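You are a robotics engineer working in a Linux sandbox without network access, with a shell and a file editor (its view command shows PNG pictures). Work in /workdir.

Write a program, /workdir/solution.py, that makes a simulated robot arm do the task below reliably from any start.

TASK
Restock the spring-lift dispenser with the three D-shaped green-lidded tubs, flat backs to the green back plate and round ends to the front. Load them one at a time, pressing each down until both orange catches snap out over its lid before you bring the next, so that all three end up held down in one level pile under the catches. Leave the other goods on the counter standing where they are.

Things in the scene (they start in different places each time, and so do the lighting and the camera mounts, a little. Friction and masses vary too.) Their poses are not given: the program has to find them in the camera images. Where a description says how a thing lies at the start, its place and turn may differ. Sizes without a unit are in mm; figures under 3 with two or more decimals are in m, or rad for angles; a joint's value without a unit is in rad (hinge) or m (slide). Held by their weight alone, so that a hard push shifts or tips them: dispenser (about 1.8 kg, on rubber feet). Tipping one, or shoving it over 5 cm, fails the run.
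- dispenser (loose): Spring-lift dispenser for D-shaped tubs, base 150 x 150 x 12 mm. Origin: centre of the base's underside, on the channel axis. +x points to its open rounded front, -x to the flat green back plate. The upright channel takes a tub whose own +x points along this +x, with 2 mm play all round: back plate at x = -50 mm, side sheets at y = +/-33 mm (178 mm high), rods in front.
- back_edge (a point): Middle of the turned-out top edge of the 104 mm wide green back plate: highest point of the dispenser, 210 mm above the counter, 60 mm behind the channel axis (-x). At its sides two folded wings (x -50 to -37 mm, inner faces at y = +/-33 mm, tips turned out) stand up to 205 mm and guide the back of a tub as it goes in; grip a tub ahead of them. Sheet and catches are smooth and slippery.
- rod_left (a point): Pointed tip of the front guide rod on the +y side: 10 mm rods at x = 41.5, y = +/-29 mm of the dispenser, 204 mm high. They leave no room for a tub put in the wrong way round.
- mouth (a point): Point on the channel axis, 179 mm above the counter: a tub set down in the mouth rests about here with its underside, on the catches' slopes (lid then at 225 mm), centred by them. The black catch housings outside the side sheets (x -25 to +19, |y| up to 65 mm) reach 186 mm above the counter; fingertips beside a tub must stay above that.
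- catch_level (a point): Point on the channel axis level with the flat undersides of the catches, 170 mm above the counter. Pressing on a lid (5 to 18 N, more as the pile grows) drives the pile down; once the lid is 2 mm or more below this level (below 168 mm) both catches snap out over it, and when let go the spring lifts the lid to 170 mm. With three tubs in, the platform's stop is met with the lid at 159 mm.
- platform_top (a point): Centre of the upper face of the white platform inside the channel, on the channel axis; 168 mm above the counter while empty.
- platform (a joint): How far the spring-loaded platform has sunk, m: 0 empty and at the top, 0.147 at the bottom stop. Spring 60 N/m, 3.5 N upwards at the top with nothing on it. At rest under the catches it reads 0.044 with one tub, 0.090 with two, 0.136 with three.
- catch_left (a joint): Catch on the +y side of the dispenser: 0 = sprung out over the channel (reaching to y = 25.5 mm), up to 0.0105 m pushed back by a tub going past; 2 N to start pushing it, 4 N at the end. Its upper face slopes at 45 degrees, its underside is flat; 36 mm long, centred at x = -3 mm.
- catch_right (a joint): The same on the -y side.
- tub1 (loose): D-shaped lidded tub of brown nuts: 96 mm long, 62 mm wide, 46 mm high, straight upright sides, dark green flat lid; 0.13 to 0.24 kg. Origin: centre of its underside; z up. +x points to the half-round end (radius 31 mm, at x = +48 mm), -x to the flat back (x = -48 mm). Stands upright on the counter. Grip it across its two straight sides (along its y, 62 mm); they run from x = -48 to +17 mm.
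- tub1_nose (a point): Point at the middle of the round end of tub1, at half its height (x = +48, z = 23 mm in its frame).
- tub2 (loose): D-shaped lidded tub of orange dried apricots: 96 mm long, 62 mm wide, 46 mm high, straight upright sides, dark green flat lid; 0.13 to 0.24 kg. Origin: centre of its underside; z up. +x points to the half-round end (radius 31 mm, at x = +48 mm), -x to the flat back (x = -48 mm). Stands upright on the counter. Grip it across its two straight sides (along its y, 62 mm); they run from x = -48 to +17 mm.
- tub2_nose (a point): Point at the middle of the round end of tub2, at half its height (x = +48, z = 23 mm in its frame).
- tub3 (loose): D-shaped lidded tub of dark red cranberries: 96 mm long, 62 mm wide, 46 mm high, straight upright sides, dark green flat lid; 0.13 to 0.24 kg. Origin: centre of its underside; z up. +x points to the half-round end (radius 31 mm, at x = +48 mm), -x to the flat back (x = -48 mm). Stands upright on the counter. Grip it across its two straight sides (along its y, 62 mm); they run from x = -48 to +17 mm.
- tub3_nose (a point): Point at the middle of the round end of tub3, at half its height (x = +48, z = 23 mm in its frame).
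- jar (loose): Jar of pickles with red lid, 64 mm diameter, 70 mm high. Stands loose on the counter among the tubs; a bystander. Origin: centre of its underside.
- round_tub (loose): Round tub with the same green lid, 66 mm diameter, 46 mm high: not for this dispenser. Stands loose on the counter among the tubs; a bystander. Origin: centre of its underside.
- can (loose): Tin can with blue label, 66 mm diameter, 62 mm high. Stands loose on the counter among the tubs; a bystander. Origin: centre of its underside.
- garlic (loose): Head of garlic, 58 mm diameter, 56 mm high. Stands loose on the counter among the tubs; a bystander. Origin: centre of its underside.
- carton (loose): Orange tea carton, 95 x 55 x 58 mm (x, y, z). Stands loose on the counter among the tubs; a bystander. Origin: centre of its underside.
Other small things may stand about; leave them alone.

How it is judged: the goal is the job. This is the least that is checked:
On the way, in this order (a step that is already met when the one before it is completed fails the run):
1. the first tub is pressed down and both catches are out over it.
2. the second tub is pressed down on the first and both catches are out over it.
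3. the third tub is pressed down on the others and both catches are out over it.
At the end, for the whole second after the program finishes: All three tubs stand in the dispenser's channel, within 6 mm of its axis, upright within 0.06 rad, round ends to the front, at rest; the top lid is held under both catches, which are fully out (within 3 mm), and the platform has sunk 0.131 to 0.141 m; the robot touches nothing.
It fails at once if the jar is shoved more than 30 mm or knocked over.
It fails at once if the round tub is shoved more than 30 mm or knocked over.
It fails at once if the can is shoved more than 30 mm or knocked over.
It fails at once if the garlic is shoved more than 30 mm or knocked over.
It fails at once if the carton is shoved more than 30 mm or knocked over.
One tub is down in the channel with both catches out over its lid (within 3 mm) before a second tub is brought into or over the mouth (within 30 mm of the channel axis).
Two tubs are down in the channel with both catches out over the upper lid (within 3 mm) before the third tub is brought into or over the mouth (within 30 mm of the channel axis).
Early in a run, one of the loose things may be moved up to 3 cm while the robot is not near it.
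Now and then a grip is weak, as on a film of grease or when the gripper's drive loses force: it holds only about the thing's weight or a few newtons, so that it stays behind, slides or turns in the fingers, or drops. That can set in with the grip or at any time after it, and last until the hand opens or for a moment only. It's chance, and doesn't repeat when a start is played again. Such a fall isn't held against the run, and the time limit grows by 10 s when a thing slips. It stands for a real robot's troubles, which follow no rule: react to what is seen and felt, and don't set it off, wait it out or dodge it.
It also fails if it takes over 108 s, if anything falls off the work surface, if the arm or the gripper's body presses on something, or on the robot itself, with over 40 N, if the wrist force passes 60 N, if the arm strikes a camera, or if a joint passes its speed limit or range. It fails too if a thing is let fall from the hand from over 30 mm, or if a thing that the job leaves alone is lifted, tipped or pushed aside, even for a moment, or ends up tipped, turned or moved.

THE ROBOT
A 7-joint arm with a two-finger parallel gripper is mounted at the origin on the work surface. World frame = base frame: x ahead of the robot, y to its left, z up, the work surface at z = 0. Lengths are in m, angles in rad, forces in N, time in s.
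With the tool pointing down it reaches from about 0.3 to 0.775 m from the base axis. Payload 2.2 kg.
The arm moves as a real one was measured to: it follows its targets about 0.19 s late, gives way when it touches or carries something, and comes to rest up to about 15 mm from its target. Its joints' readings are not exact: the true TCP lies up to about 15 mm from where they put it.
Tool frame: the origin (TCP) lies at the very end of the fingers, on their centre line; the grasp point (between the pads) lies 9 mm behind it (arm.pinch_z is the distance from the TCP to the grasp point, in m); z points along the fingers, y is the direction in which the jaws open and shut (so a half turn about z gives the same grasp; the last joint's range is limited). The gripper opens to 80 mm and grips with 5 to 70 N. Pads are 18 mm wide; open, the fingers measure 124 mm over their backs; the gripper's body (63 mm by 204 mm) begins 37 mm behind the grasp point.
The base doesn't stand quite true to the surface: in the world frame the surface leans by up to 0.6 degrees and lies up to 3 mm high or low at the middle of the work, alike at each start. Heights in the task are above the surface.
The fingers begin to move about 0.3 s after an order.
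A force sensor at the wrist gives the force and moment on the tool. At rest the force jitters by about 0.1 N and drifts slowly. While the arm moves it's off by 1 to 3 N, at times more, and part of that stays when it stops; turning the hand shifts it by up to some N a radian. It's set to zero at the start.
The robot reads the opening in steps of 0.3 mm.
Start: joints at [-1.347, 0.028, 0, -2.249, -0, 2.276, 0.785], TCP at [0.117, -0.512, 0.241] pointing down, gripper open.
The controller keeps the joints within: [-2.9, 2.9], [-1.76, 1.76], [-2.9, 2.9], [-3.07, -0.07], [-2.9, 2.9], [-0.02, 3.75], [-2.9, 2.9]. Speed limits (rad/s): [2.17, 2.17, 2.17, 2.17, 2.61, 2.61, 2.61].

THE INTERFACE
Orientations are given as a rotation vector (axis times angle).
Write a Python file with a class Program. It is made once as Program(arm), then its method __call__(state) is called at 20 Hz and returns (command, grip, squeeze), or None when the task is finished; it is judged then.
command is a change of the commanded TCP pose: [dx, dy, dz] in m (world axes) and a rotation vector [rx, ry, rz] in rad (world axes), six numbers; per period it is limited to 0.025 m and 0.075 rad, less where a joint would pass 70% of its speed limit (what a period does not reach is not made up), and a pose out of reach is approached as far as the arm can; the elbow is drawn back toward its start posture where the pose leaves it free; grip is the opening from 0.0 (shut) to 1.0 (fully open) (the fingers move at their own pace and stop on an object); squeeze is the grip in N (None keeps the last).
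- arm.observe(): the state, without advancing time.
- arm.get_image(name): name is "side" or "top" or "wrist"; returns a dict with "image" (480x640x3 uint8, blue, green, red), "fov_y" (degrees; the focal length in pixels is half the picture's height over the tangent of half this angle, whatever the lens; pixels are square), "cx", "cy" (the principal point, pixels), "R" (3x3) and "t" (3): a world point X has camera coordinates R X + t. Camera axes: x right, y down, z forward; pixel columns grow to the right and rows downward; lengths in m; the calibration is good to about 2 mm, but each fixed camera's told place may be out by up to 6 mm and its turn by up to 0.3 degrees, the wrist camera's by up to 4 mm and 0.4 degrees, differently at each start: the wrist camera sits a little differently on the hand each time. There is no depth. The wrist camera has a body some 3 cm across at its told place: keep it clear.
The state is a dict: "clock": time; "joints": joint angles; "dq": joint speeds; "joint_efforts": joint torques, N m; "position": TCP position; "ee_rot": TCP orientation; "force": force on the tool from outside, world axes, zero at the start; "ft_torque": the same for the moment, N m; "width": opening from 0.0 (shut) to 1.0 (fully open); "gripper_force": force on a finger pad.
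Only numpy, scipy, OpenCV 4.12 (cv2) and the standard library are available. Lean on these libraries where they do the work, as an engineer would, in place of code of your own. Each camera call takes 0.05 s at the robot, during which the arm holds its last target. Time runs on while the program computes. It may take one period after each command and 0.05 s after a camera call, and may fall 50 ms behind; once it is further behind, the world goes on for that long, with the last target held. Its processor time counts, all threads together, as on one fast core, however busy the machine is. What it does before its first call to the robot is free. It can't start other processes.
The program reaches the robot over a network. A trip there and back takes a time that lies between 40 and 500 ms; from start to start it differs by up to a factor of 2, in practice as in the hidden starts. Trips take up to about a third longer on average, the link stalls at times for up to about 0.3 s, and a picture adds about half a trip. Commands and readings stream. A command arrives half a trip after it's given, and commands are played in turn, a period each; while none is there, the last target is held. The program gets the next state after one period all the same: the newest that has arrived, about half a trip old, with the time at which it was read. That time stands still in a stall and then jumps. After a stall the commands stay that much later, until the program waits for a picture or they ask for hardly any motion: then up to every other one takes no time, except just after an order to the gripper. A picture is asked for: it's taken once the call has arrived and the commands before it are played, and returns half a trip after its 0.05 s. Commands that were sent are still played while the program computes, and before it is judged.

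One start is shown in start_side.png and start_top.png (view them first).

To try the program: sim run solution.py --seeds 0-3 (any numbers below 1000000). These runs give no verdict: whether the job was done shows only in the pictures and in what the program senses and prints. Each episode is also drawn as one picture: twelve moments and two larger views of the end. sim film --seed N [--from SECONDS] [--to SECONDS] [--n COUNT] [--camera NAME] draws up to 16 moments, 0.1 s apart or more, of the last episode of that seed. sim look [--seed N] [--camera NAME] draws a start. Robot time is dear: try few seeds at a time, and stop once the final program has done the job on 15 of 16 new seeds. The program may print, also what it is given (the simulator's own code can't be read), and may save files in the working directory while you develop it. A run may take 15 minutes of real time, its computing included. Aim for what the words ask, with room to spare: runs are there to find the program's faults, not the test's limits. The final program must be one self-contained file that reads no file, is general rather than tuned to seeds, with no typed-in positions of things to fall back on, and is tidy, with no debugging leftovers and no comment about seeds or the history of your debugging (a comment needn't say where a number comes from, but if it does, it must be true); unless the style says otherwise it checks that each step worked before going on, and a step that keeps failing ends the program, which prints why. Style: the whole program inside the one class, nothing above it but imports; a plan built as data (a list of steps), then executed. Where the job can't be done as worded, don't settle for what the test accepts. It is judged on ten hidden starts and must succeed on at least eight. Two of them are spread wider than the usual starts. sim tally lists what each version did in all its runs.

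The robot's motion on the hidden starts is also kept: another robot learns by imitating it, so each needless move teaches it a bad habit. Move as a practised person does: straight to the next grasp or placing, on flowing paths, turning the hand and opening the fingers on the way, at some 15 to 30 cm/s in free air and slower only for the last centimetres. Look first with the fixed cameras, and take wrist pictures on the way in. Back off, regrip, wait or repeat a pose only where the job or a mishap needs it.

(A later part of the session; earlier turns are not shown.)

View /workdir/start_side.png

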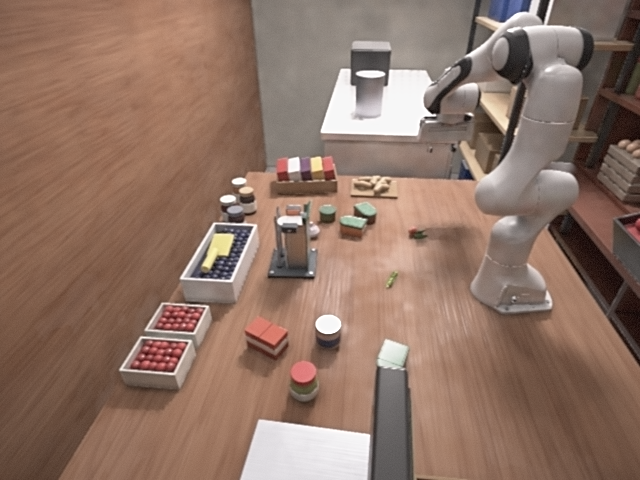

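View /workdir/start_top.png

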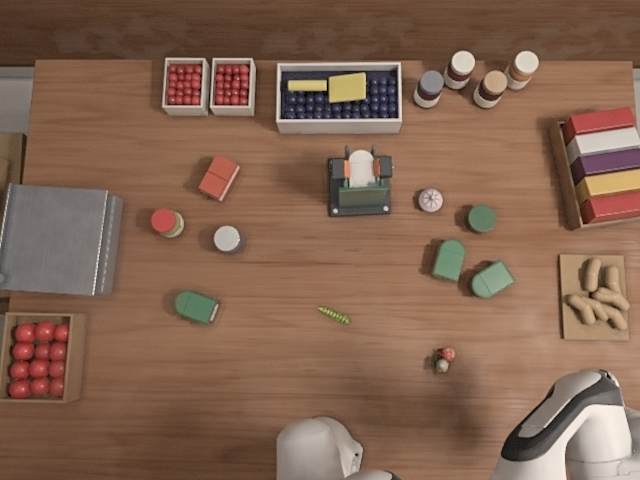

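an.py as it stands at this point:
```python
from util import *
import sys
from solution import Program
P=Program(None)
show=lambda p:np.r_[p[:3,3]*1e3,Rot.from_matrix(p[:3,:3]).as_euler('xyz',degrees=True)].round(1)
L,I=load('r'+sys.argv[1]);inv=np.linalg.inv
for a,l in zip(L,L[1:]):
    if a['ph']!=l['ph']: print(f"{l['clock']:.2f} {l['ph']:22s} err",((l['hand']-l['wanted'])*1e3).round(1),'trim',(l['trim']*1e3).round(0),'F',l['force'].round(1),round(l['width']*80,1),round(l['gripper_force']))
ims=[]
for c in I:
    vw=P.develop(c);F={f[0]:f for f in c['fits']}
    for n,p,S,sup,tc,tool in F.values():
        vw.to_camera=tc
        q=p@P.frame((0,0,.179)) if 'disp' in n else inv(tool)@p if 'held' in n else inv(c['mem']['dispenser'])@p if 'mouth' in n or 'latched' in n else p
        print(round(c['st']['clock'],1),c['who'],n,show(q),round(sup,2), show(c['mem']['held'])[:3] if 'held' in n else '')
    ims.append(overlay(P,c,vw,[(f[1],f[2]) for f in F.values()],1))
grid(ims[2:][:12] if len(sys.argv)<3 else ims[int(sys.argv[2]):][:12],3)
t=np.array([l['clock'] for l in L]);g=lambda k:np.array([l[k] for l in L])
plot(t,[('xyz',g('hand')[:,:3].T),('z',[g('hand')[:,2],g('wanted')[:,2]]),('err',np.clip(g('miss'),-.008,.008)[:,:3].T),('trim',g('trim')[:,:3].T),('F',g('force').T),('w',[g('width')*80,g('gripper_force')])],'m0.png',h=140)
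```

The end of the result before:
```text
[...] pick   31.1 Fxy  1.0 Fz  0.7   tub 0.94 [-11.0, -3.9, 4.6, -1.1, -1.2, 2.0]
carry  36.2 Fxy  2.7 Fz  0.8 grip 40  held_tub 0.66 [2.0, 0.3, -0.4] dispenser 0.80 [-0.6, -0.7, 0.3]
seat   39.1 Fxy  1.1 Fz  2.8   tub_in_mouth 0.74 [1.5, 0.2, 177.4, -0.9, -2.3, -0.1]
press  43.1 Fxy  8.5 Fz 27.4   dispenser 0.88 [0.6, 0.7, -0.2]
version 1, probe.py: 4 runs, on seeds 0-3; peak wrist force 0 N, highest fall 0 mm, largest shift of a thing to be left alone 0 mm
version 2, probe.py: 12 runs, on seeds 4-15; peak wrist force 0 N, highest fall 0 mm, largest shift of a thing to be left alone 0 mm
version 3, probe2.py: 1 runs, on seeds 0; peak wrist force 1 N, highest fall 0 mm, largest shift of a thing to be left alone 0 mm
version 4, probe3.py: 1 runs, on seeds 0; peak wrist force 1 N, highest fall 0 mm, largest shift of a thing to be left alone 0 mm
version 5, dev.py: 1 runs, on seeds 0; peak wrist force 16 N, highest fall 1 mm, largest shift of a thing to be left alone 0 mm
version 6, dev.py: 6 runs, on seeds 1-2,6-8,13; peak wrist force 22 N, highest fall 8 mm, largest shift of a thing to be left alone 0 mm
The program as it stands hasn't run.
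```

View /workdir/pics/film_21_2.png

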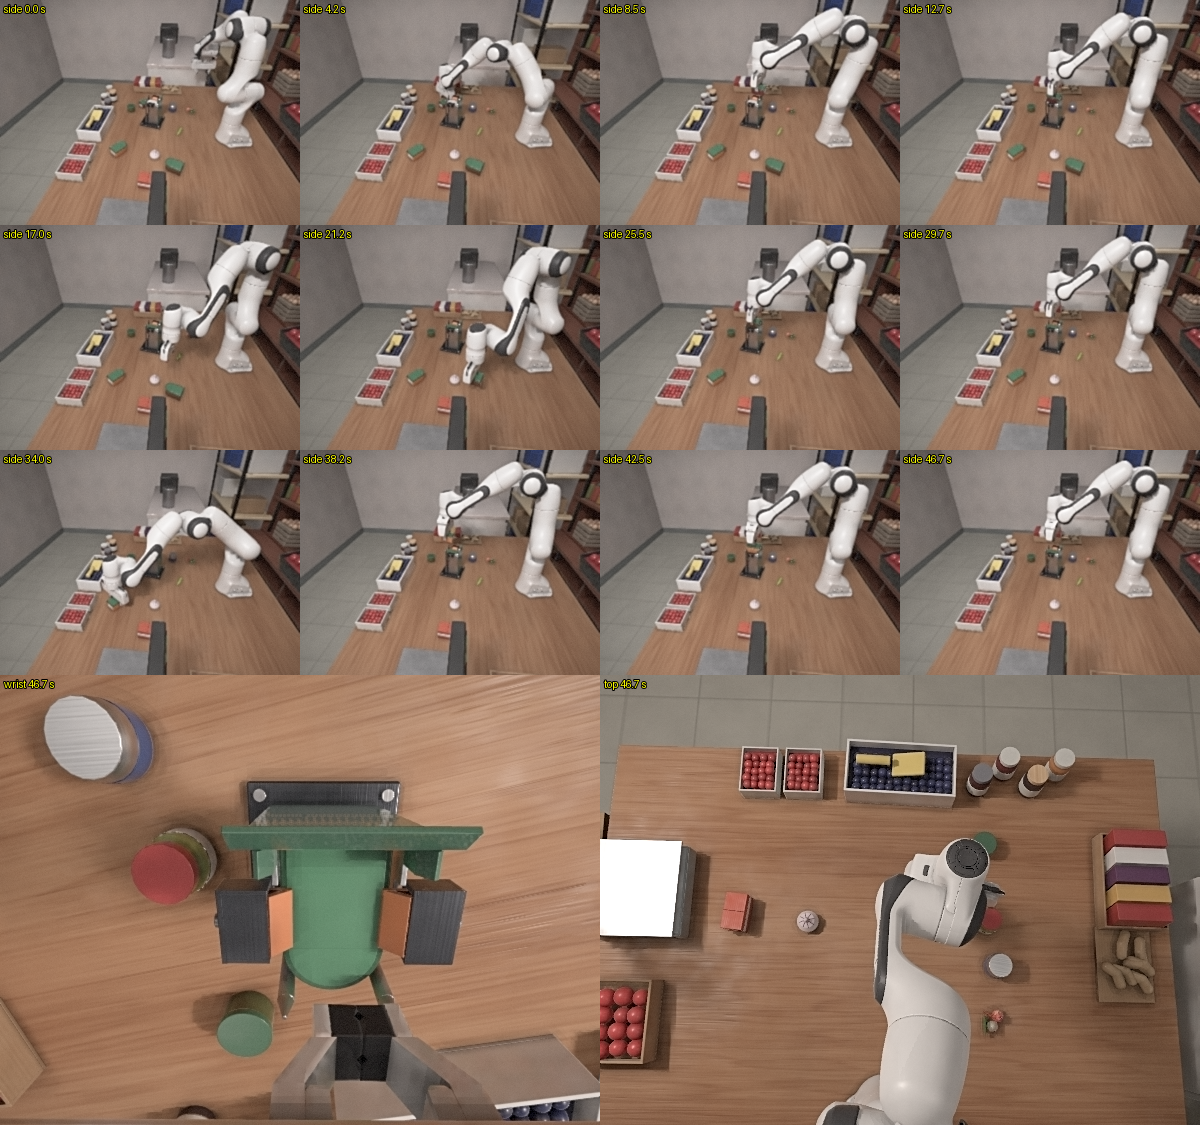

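```bash
cd /workdir; sim film --seed 6 --from 37.5 --to 39.5 --n 4 --camera side; python3 an.py 6 5 | awk '$1>20 && $1<64' | cut -c1-200; cp w.png m1.png; python3 an.py 8 | awk '$1<36' | cut -c1-200
```

View /workdir/w.png

View /workdir/m1.png

```text
picture: /workdir/pics/part_0_6.png
22.21 pick/glide/wait        err [ -0.9  -3.1  22.6   2.9  -2.7 -10.5] trim [-0.  0.  1. -1.  2. -0.] F [ 0.4 -0.9  0.2] 73.9 0
22.31 pick/glide             err [ -0.6  -2.7  17.6   2.2  -0.5 -10.3] trim [-0.  0.  1. -1.  2.  0.] F [-0.4 -0.8 -0.2] 73.9 0
22.96 pick/settle/wait       err [-0.4 -1.  13.9  1.7 -1.2 -6.9] trim [-0.  1.  1. -2.  1.  5.] F [ 0.1 -0.8 -0.4] 73.9 0
23.22 pick/grip/wait         err [-0.9 -0.7  1.3 -0.1  1.3 -5.7] trim [ 0.  1.  1. -2.  1.  7.] F [ 0.2 -1.3  0.1] 73.9 0
23.85 carry/glide            err [ 2.   0.1  0.3  0.4 -0.6  4.7] trim [-1.  1.  1. -2.  1.  7.] F [ 0.  -1.2  0.7] 61.3 40
27.97 seat/glide             err [ 0.6 -2.6 -1.2 -2.6 -2.3 12.8] trim [-0.  0.  0. -1.  1.  0.] F [-1.  -0.4 -1.4] 61.1 40
29.05 seat/glide/wait        err [-4.7  2.3 17.5  4.4 -3.6  2.8] trim [-1.  1.  1.  1.  3. -2.] F [-0.6  0.  -1.8] 61.1 40
29.24 seat/glide             err [-1.7  1.2  7.   2.7  1.9  1.6] trim [-0.  1.  1.  0.  3. -2.] F [-1.  -0.5 -1.9] 61.1 40
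29.99 seat/settle/wait       err [ 1.1  0.   8.8  0.7 -1.3  0.8] trim [-0.  0.  1. -1.  0. -2.] F [-0.8 -0.  -1.2] 61.1 40
30.16 seat/release/wait      err [ 0.9 -0.   1.6  0.5  0.5  1.1] trim [-0.  0.  1. -1.  0. -2.] F [-1.  -0.2 -1.6] 61.1 40
30.71 seat/glide             err [ 1.2  0.2 -0.7  0.4  0.2  0.6] trim [-1.  0.  1. -1. -1. -3.] F [-0.8  0.   0.1] 68.9 0
31.20 seat                   err [ -1.8   0.3 -35.6  -1.4   5.5   1.2] trim [-2.  0.  1. -1.  0. -3.] F [-1.1 -0.3 -0.8] 73.9 0
31.59 press/wait             err [ 2.8 -0.7  0.7 -1.7 -0.9 -1.8] trim [-2.  0.  1. -1.  0. -2.] F [-1.5 -0.6  0.1] 73.9 0
31.98 press/glide            err [ 2.4 -0.6  2.7 -1.7 -1.6 -1.7] trim [-2.  0.  0. -1.  1. -2.] F [-1.1 -0.  -0.2] 52.5 0
33.48 press/wait             err [-1.4  0.8 11.6 -1.1 -0.4  1.5] trim [-1.  0.  1. -0.  0. -1.] F [-1.9  0.7  7.5] 0.5 4
33.73 press/glide            err [-1.3  0.9  1.5 -1.   0.3  2.1] trim [-1.  0. -0. -0.  0. -1.] F [-1.3  0.5  6. ] 0.5 3
34.88 pick/glide             err [ 4.2 -0.9  0.6 -2.6 -1.7 -2.5] trim [-1.  0. -0. -0.  0. -1.] F [-1.5  0.6  0.7] 0.5 0
38.88 start_over/glide       err [ 0.2 -3.4 19.2 -2.5  0.4  6. ] trim [-1.  1.  0.  0. -1. -2.] F [-4.3 -1.9 11.8] 69.9 8
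39.77 start_over/find_tubs_again/glide err [ 3.6  2.6 -4.3  1.5 -1.6 -1.8] trim [-1.  2. -1. -0.  0. -1.] F [-1.  -0.3  0.9] 73.9 0
43.28 pick/glide             err [ 0.4 -3.6 -1.8 -0.8 -0.9  0.7] trim [-0.  0.  0.  0. -1. -0.] F [-0.9 -0.2  0. ] 73.9 0
47.82 pick/glide/wait        err [-2.  -3.4 19.9 -4.8 -1.  11. ] trim [-1.  1.  0.  2.  1.  0.] F [-0.8 -0.3 -0.6] 69.9 0
48.27 pick/glide             err [-0.2 -2.6  2.2 -1.4  3.8 -0.1] trim [-0.  3.  0.  3.  0. -2.] F [-1.2 -0.5  0. ] 69.9 0
48.82 pick/settle/wait       err [ 0.2 -1.  15.3  1.1 -0.3 -1.8] trim [-1.  3.  0.  2. -1. -0.] F [-1.6 -3.8  3.6] 69.9 0
49.33 start_over/glide       err [ 3.9 -3.6 10.9  4.8 -3.6  2.1] trim [-3.  5. -3. -0.  1. -0.] F [-2.6 -6.   7.8] 69.9 0
50.27 start_over/find_tubs_again/glide err [ 1.4  5.8 -4.6  0.4 -0.7 -1.1] trim [-3.  4. -5. -2.  2. -2.] F [-0.7  0.6  1.3] 73.9 0
53.81 pick/glide             err [ 0.2 -3.6 -2.  -0.5 -1.1  0.9] trim [-0.  0.  0.  0. -1.  0.] F [-1.3 -0.4 -0.1] 73.9 0
58.26 pick/glide/wait        err [-1.8 -3.4 20.4 -5.9 -2.6 14.2] trim [-1.  1.  0.  2.  1.  0.] F [-1.  -0.  -0.4] 69.9 0
58.71 pick/glide             err [-0.3 -2.7  2.2 -1.4  3.9  0.6] trim [-0.  3.  0.  3.  0. -3.] F [-1.3 -0.4 -0.2] 69.9 0
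59.26 pick/settle/wait       err [-0.4 -0.7 14.6  0.6  0.8 -2.7] trim [-0.  3.  0.  2. -1. -0.] F [-1.  -0.1 -0.2] 69.9 0
61.27 pick/grip/wait         err [ 2.  -3.9  0.8 -3.1  0.4 -2.7] trim [-6. 12. -5.  9. -1.  8.] F [-0.4 -7.9  3.7] 69.9 1
61.82 carry/glide            err [ 2.1 -3.7  0.3 -1.  -1.6 -2.1] trim [-8. 12. -6. 11. -1. 10.] F [ 0.1 -8.3  3.5] 62.4 0
21.4 pick locate_tub [ 343.9  352.1    2.6    0.4   -0.1 -177.1] 0.85 
28.0 carry locate_held_tub [  21.     0.6   28.  -179.9   17.    -0. ] 0.4 [ 3. -0. 20.]
28.0 carry locate_dispenser [506.5 -29.9 186.3  -1.3  -0.9  -3.5] 0.85 
31.6 seat locate_tub_in_mouth [ -1.3   0.4 176.5  -0.   -0.8  -0.1] 0.48 
34.9 press locate_dispenser [506.5 -29.5 186.1  -1.3  -1.1  -3.5] 0.82 
37.6 pick locate_tub [494.1 441.6   2.   -1.   -1.1   8.8] 0.96 
39.8 find_tubs_again spot_tubs [ 350.  -283.7   -0.    -0.    -0.  -160.4] 0.55 
43.3 find_tubs_again spot_tubs [481.7 442.8  -0.   -0.    0.   10.9] 0.88 
47.0 pick locate_tub [495.4 439.9   2.   -0.8  -1.3   9.1] 0.85 
50.3 find_tubs_again spot_tubs [ 348.8 -281.    -0.    -0.    -0.  -150.2] 0.55 
53.8 find_tubs_again spot_tubs [483.2 442.3  -0.   -0.    0.   11.7] 0.91 
57.4 pick locate_tub [496.  438.3   1.9  -0.7  -1.2   8.4] 0.9 
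0.82 pick/glide             err [-0.1 -0.   0.   0.   0.  -0.6] trim [-0. -0.  0. -0. -0. -0.] F [ 0.2 -0.2  0.1] 80.0 0
4.61 pick/glide/wait        err [-1.9  3.2 25.3 -0.2 -3.5  2.6] trim [-1. -1. -0.  1.  2.  1.] F [1.8 1.2 0.4] 73.9 0
4.87 pick/glide             err [-0.4  2.5  9.1  1.  -1.3  3.6] trim [-0. -2. -0.  1.  3.  0.] F [1.8 1.1 0.4] 73.9 0
5.52 pick/settle/wait       err [-0.9  0.  15.5 -5.7  2.3  4.3] trim [-0. -2. -0.  0.  2. -1.] F [ 1.8  0.8 -0.1] 73.9 0
5.76 pick/grip/wait         err [-0.7  0.8  1.9 -4.9  3.9  6.4] trim [ 0. -2. -0.  2.  1. -3.] F [ 1.6  0.9 -0.3] 73.9 0
6.41 carry/glide            err [ 0.9 -1.3 -0.1 -0.6 -1.5 -2.1] trim [-0. -2. -0.  4.  0. -3.] F [1.4 1.  0.5] 61.6 1
9.55 seat/glide             err [-1.1  3.4 -0.8  0.7 -2.  12.1] trim [-0. -0.  0.  0.  0. -1.] F [ 1.1  1.3 -2.3] 61.1 40
10.72 seat/glide/wait        err [ -5.2  -0.   21.    2.6 -19.1  -0.2] trim [ 0.  0.  0.  0.  0. -3.] F [ 2.8  0.3 -1.7] 61.1 40
10.96 seat/glide             err [-2.2 -0.6  3.7  6.6  2.8 -1.9] trim [ 1.  0.  0. -1.  0. -2.] F [ 1.3  0.4 -2.2] 61.1 40
11.67 seat/settle/wait       err [ 1.2 -0.7 20.2 -0.5 -0.2 -1.5] trim [ 1.  1.  0. -2. -1. -1.] F [ 2.1  0.5 -2. ] 61.1 40
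13.67 seat/release/wait      err [ 3.6 -0.6  1.4  0.2 -8.2  0.5] trim [-8.  2. -3.  4. 13. -0.] F [ 4.1 -0.4  1. ] 61.1 40
14.41 seat/glide             err [ 1.3  0.3 -0.3  1.9 -1.9 -0.8] trim [-12.   3.  -5.   3.  21.  -0.] F [ 1.9  0.3 -0.3] 66.6 0
14.91 seat                   err [-11.1   1.9 -36.4 -29.7 187.2   1.9] trim [-8.  1. -2.  1. 14. -1.] F [ 1.3  0.4 -0.5] 73.9 0
15.72 take_back/glide        err [-4.  -0.6 -2.2 -1.8 12.1 -0.3] trim [-7.  1. -2.  2. 13. -1.] F [ 1.6  0.5 -0.2] 63.1 0
17.04 take_back/settle/wait  err [ 1.1  1.7  5.4  5.7  5.  10.3] trim [-0.  1. -2. -1.  7. -8.] F [ 1.5  0.6 -0.1] 71.9 0
17.14 take_back/grip/wait    err [1.2 1.4 1.9 4.4 7.  6.9] trim [-0.  1. -2. -1.  6. -9.] F [ 1.9  0.8 -0.2] 73.7 0
17.80 take_back/glide        err [ 1.4  2.9 -3.5 -0.2  3.4 -5. ] trim [-1.  0. -0. -2.  1. -7.] F [ 1.2  0.4 -0.6] 62.6 39
18.63 carry/glide            err [  0.7   2.4 -42.1  -2.4   7.9  -4.3] trim [-1. -2.  1. -1. -2. -1.] F [ 1.9  0.5 -3. ] 62.4 39
19.96 start_over/put_back/glide err [ 4.5 -5.1  1.7 -3.8  3.9 -2.7] trim [-2. -1.  2.  2. -2.  1.] F [ 0.4  0.3 -1.7] 62.4 39
22.97 start_over/put_back/settle/wait err [-2.7  3.9 14.  -3.9  5.8  2.1] trim [ 0. -0.  0.  1. -1.  1.] F [ 1.8  1.4 -2.5] 62.4 39
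24.88 start_over/put_back/glide err [ 2.2 -2.   0.1 -0.7 -3.2  0.2] trim [-2.  0.  6.  5. -1. -4.] F [ 1.8  0.9 -1.8] 62.4 39
26.62 start_over/release/wait err [-0.3  3.  -1.  -0.1 -3.  -2.9] trim [-0. -2.  1.  1. -1. -1.] F [0.8 3.8 8.4] 62.4 39
27.32 start_over/glide       err [-0.6 -0.1  0.6 -4.2 -2.4  1.3] trim [ 0. -3. -1.  3.  1. -0.] F [1.8 1.4 0. ] 68.4 0
27.88 pick/glide             err [  1.7  -2.2 -49.2  -2.3  -2.    3.4] trim [-1. -1. -1.  5.  3. -2.] F [ 1.5  1.1 -0.5] 73.9 0
30.37 pick/settle/wait       err [-1.5  2.4 13.   0.9  0.1 -4.5] trim [-0. -1. -0.  2.  2.  2.] F [1.5 1.  0.3] 73.9 0
30.62 pick/grip/wait         err [-1.   1.8  0.8  1.5  1.5 -2.6] trim [-0. -2. -0.  2.  2.  3.] F [ 1.6  1.1 -0.1] 73.9 0
31.26 carry/glide            err [ 1.2 -0.6  0.2 -0.9 -0.7  1.7] trim [-1. -2. -0.  2.  2.  2.] F [ 0.9  1.3 -0.2] 61.6 2
34.38 seat/glide             err [-1.1  3.7 -0.9  0.3 -1.4 13.1] trim [-0. -0. -0.  0.  0. -0.] F [ 1.5  0.7 -2.2] 61.3 40
35.45 seat/glide/wait        err [ -6.9  -0.1  21.2   2.4 -11.8   2.2] trim [-0.  0.  0.  0. -0. -2.] F [ 2.1  1.  -1.1] 61.3 40
35.69 seat/glide             err [-2.4 -0.2  4.9  0.4  1.3  1.6] trim [ 0.  0.  1.  0.  0. -3.] F [ 1.2  0.2 -2.7] 61.3 40
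0.2 calibrate_wrist_camera calibrate_wrist_camera [ 153.9 -582.6  335.2  159.5   -0.1 -167.2] 0.59 
0.5 survey spot_dispenser [574.9  63.  179.   -0.    0.    8.8] 0.73 
0.5 survey spot_tubs [ 502.7 -411.8   -0.    -0.    -0.   -70.5] 0.58 
3.8 pick locate_tub [ 388.  -403.6    4.4   -0.6    0.3   50.8] 0.84 
9.6 carry locate_held_tub [  13.5    0.6   23.9 -179.9   10.4   -0. ] 0.62 [ 3. -0. 20.]
9.6 carry locate_dispenser [580.8  57.5 187.3  -1.6  -0.5   9.3] 0.81 
15.4 seat locate_tub_in_mouth [ -1.4  -0.  180.4   0.6  12.8   4. ] 0.59 
15.7 take_back locate_tub_in_mouth [ -8.    0.7 183.5   0.   23.   -0.5] 0.86 
20.0 carry locate_held_tub [ -8.1  -1.3  41.6 179.9   6.9  -0. ] 0.31 [ 3. -0. 28.]
28.8 pick locate_tub [ 389.2 -406.2    4.7   -1.3   -0.    53. ] 0.91 
34.4 carry locate_held_tub [   9.2    0.3   19.  -179.8    3.7    0.2] 0.69 [ 3. -0. 20.]
34.4 carry locate_dispenser [580.8  57.3 186.9  -1.8  -0.4   9.5] 0.82
```

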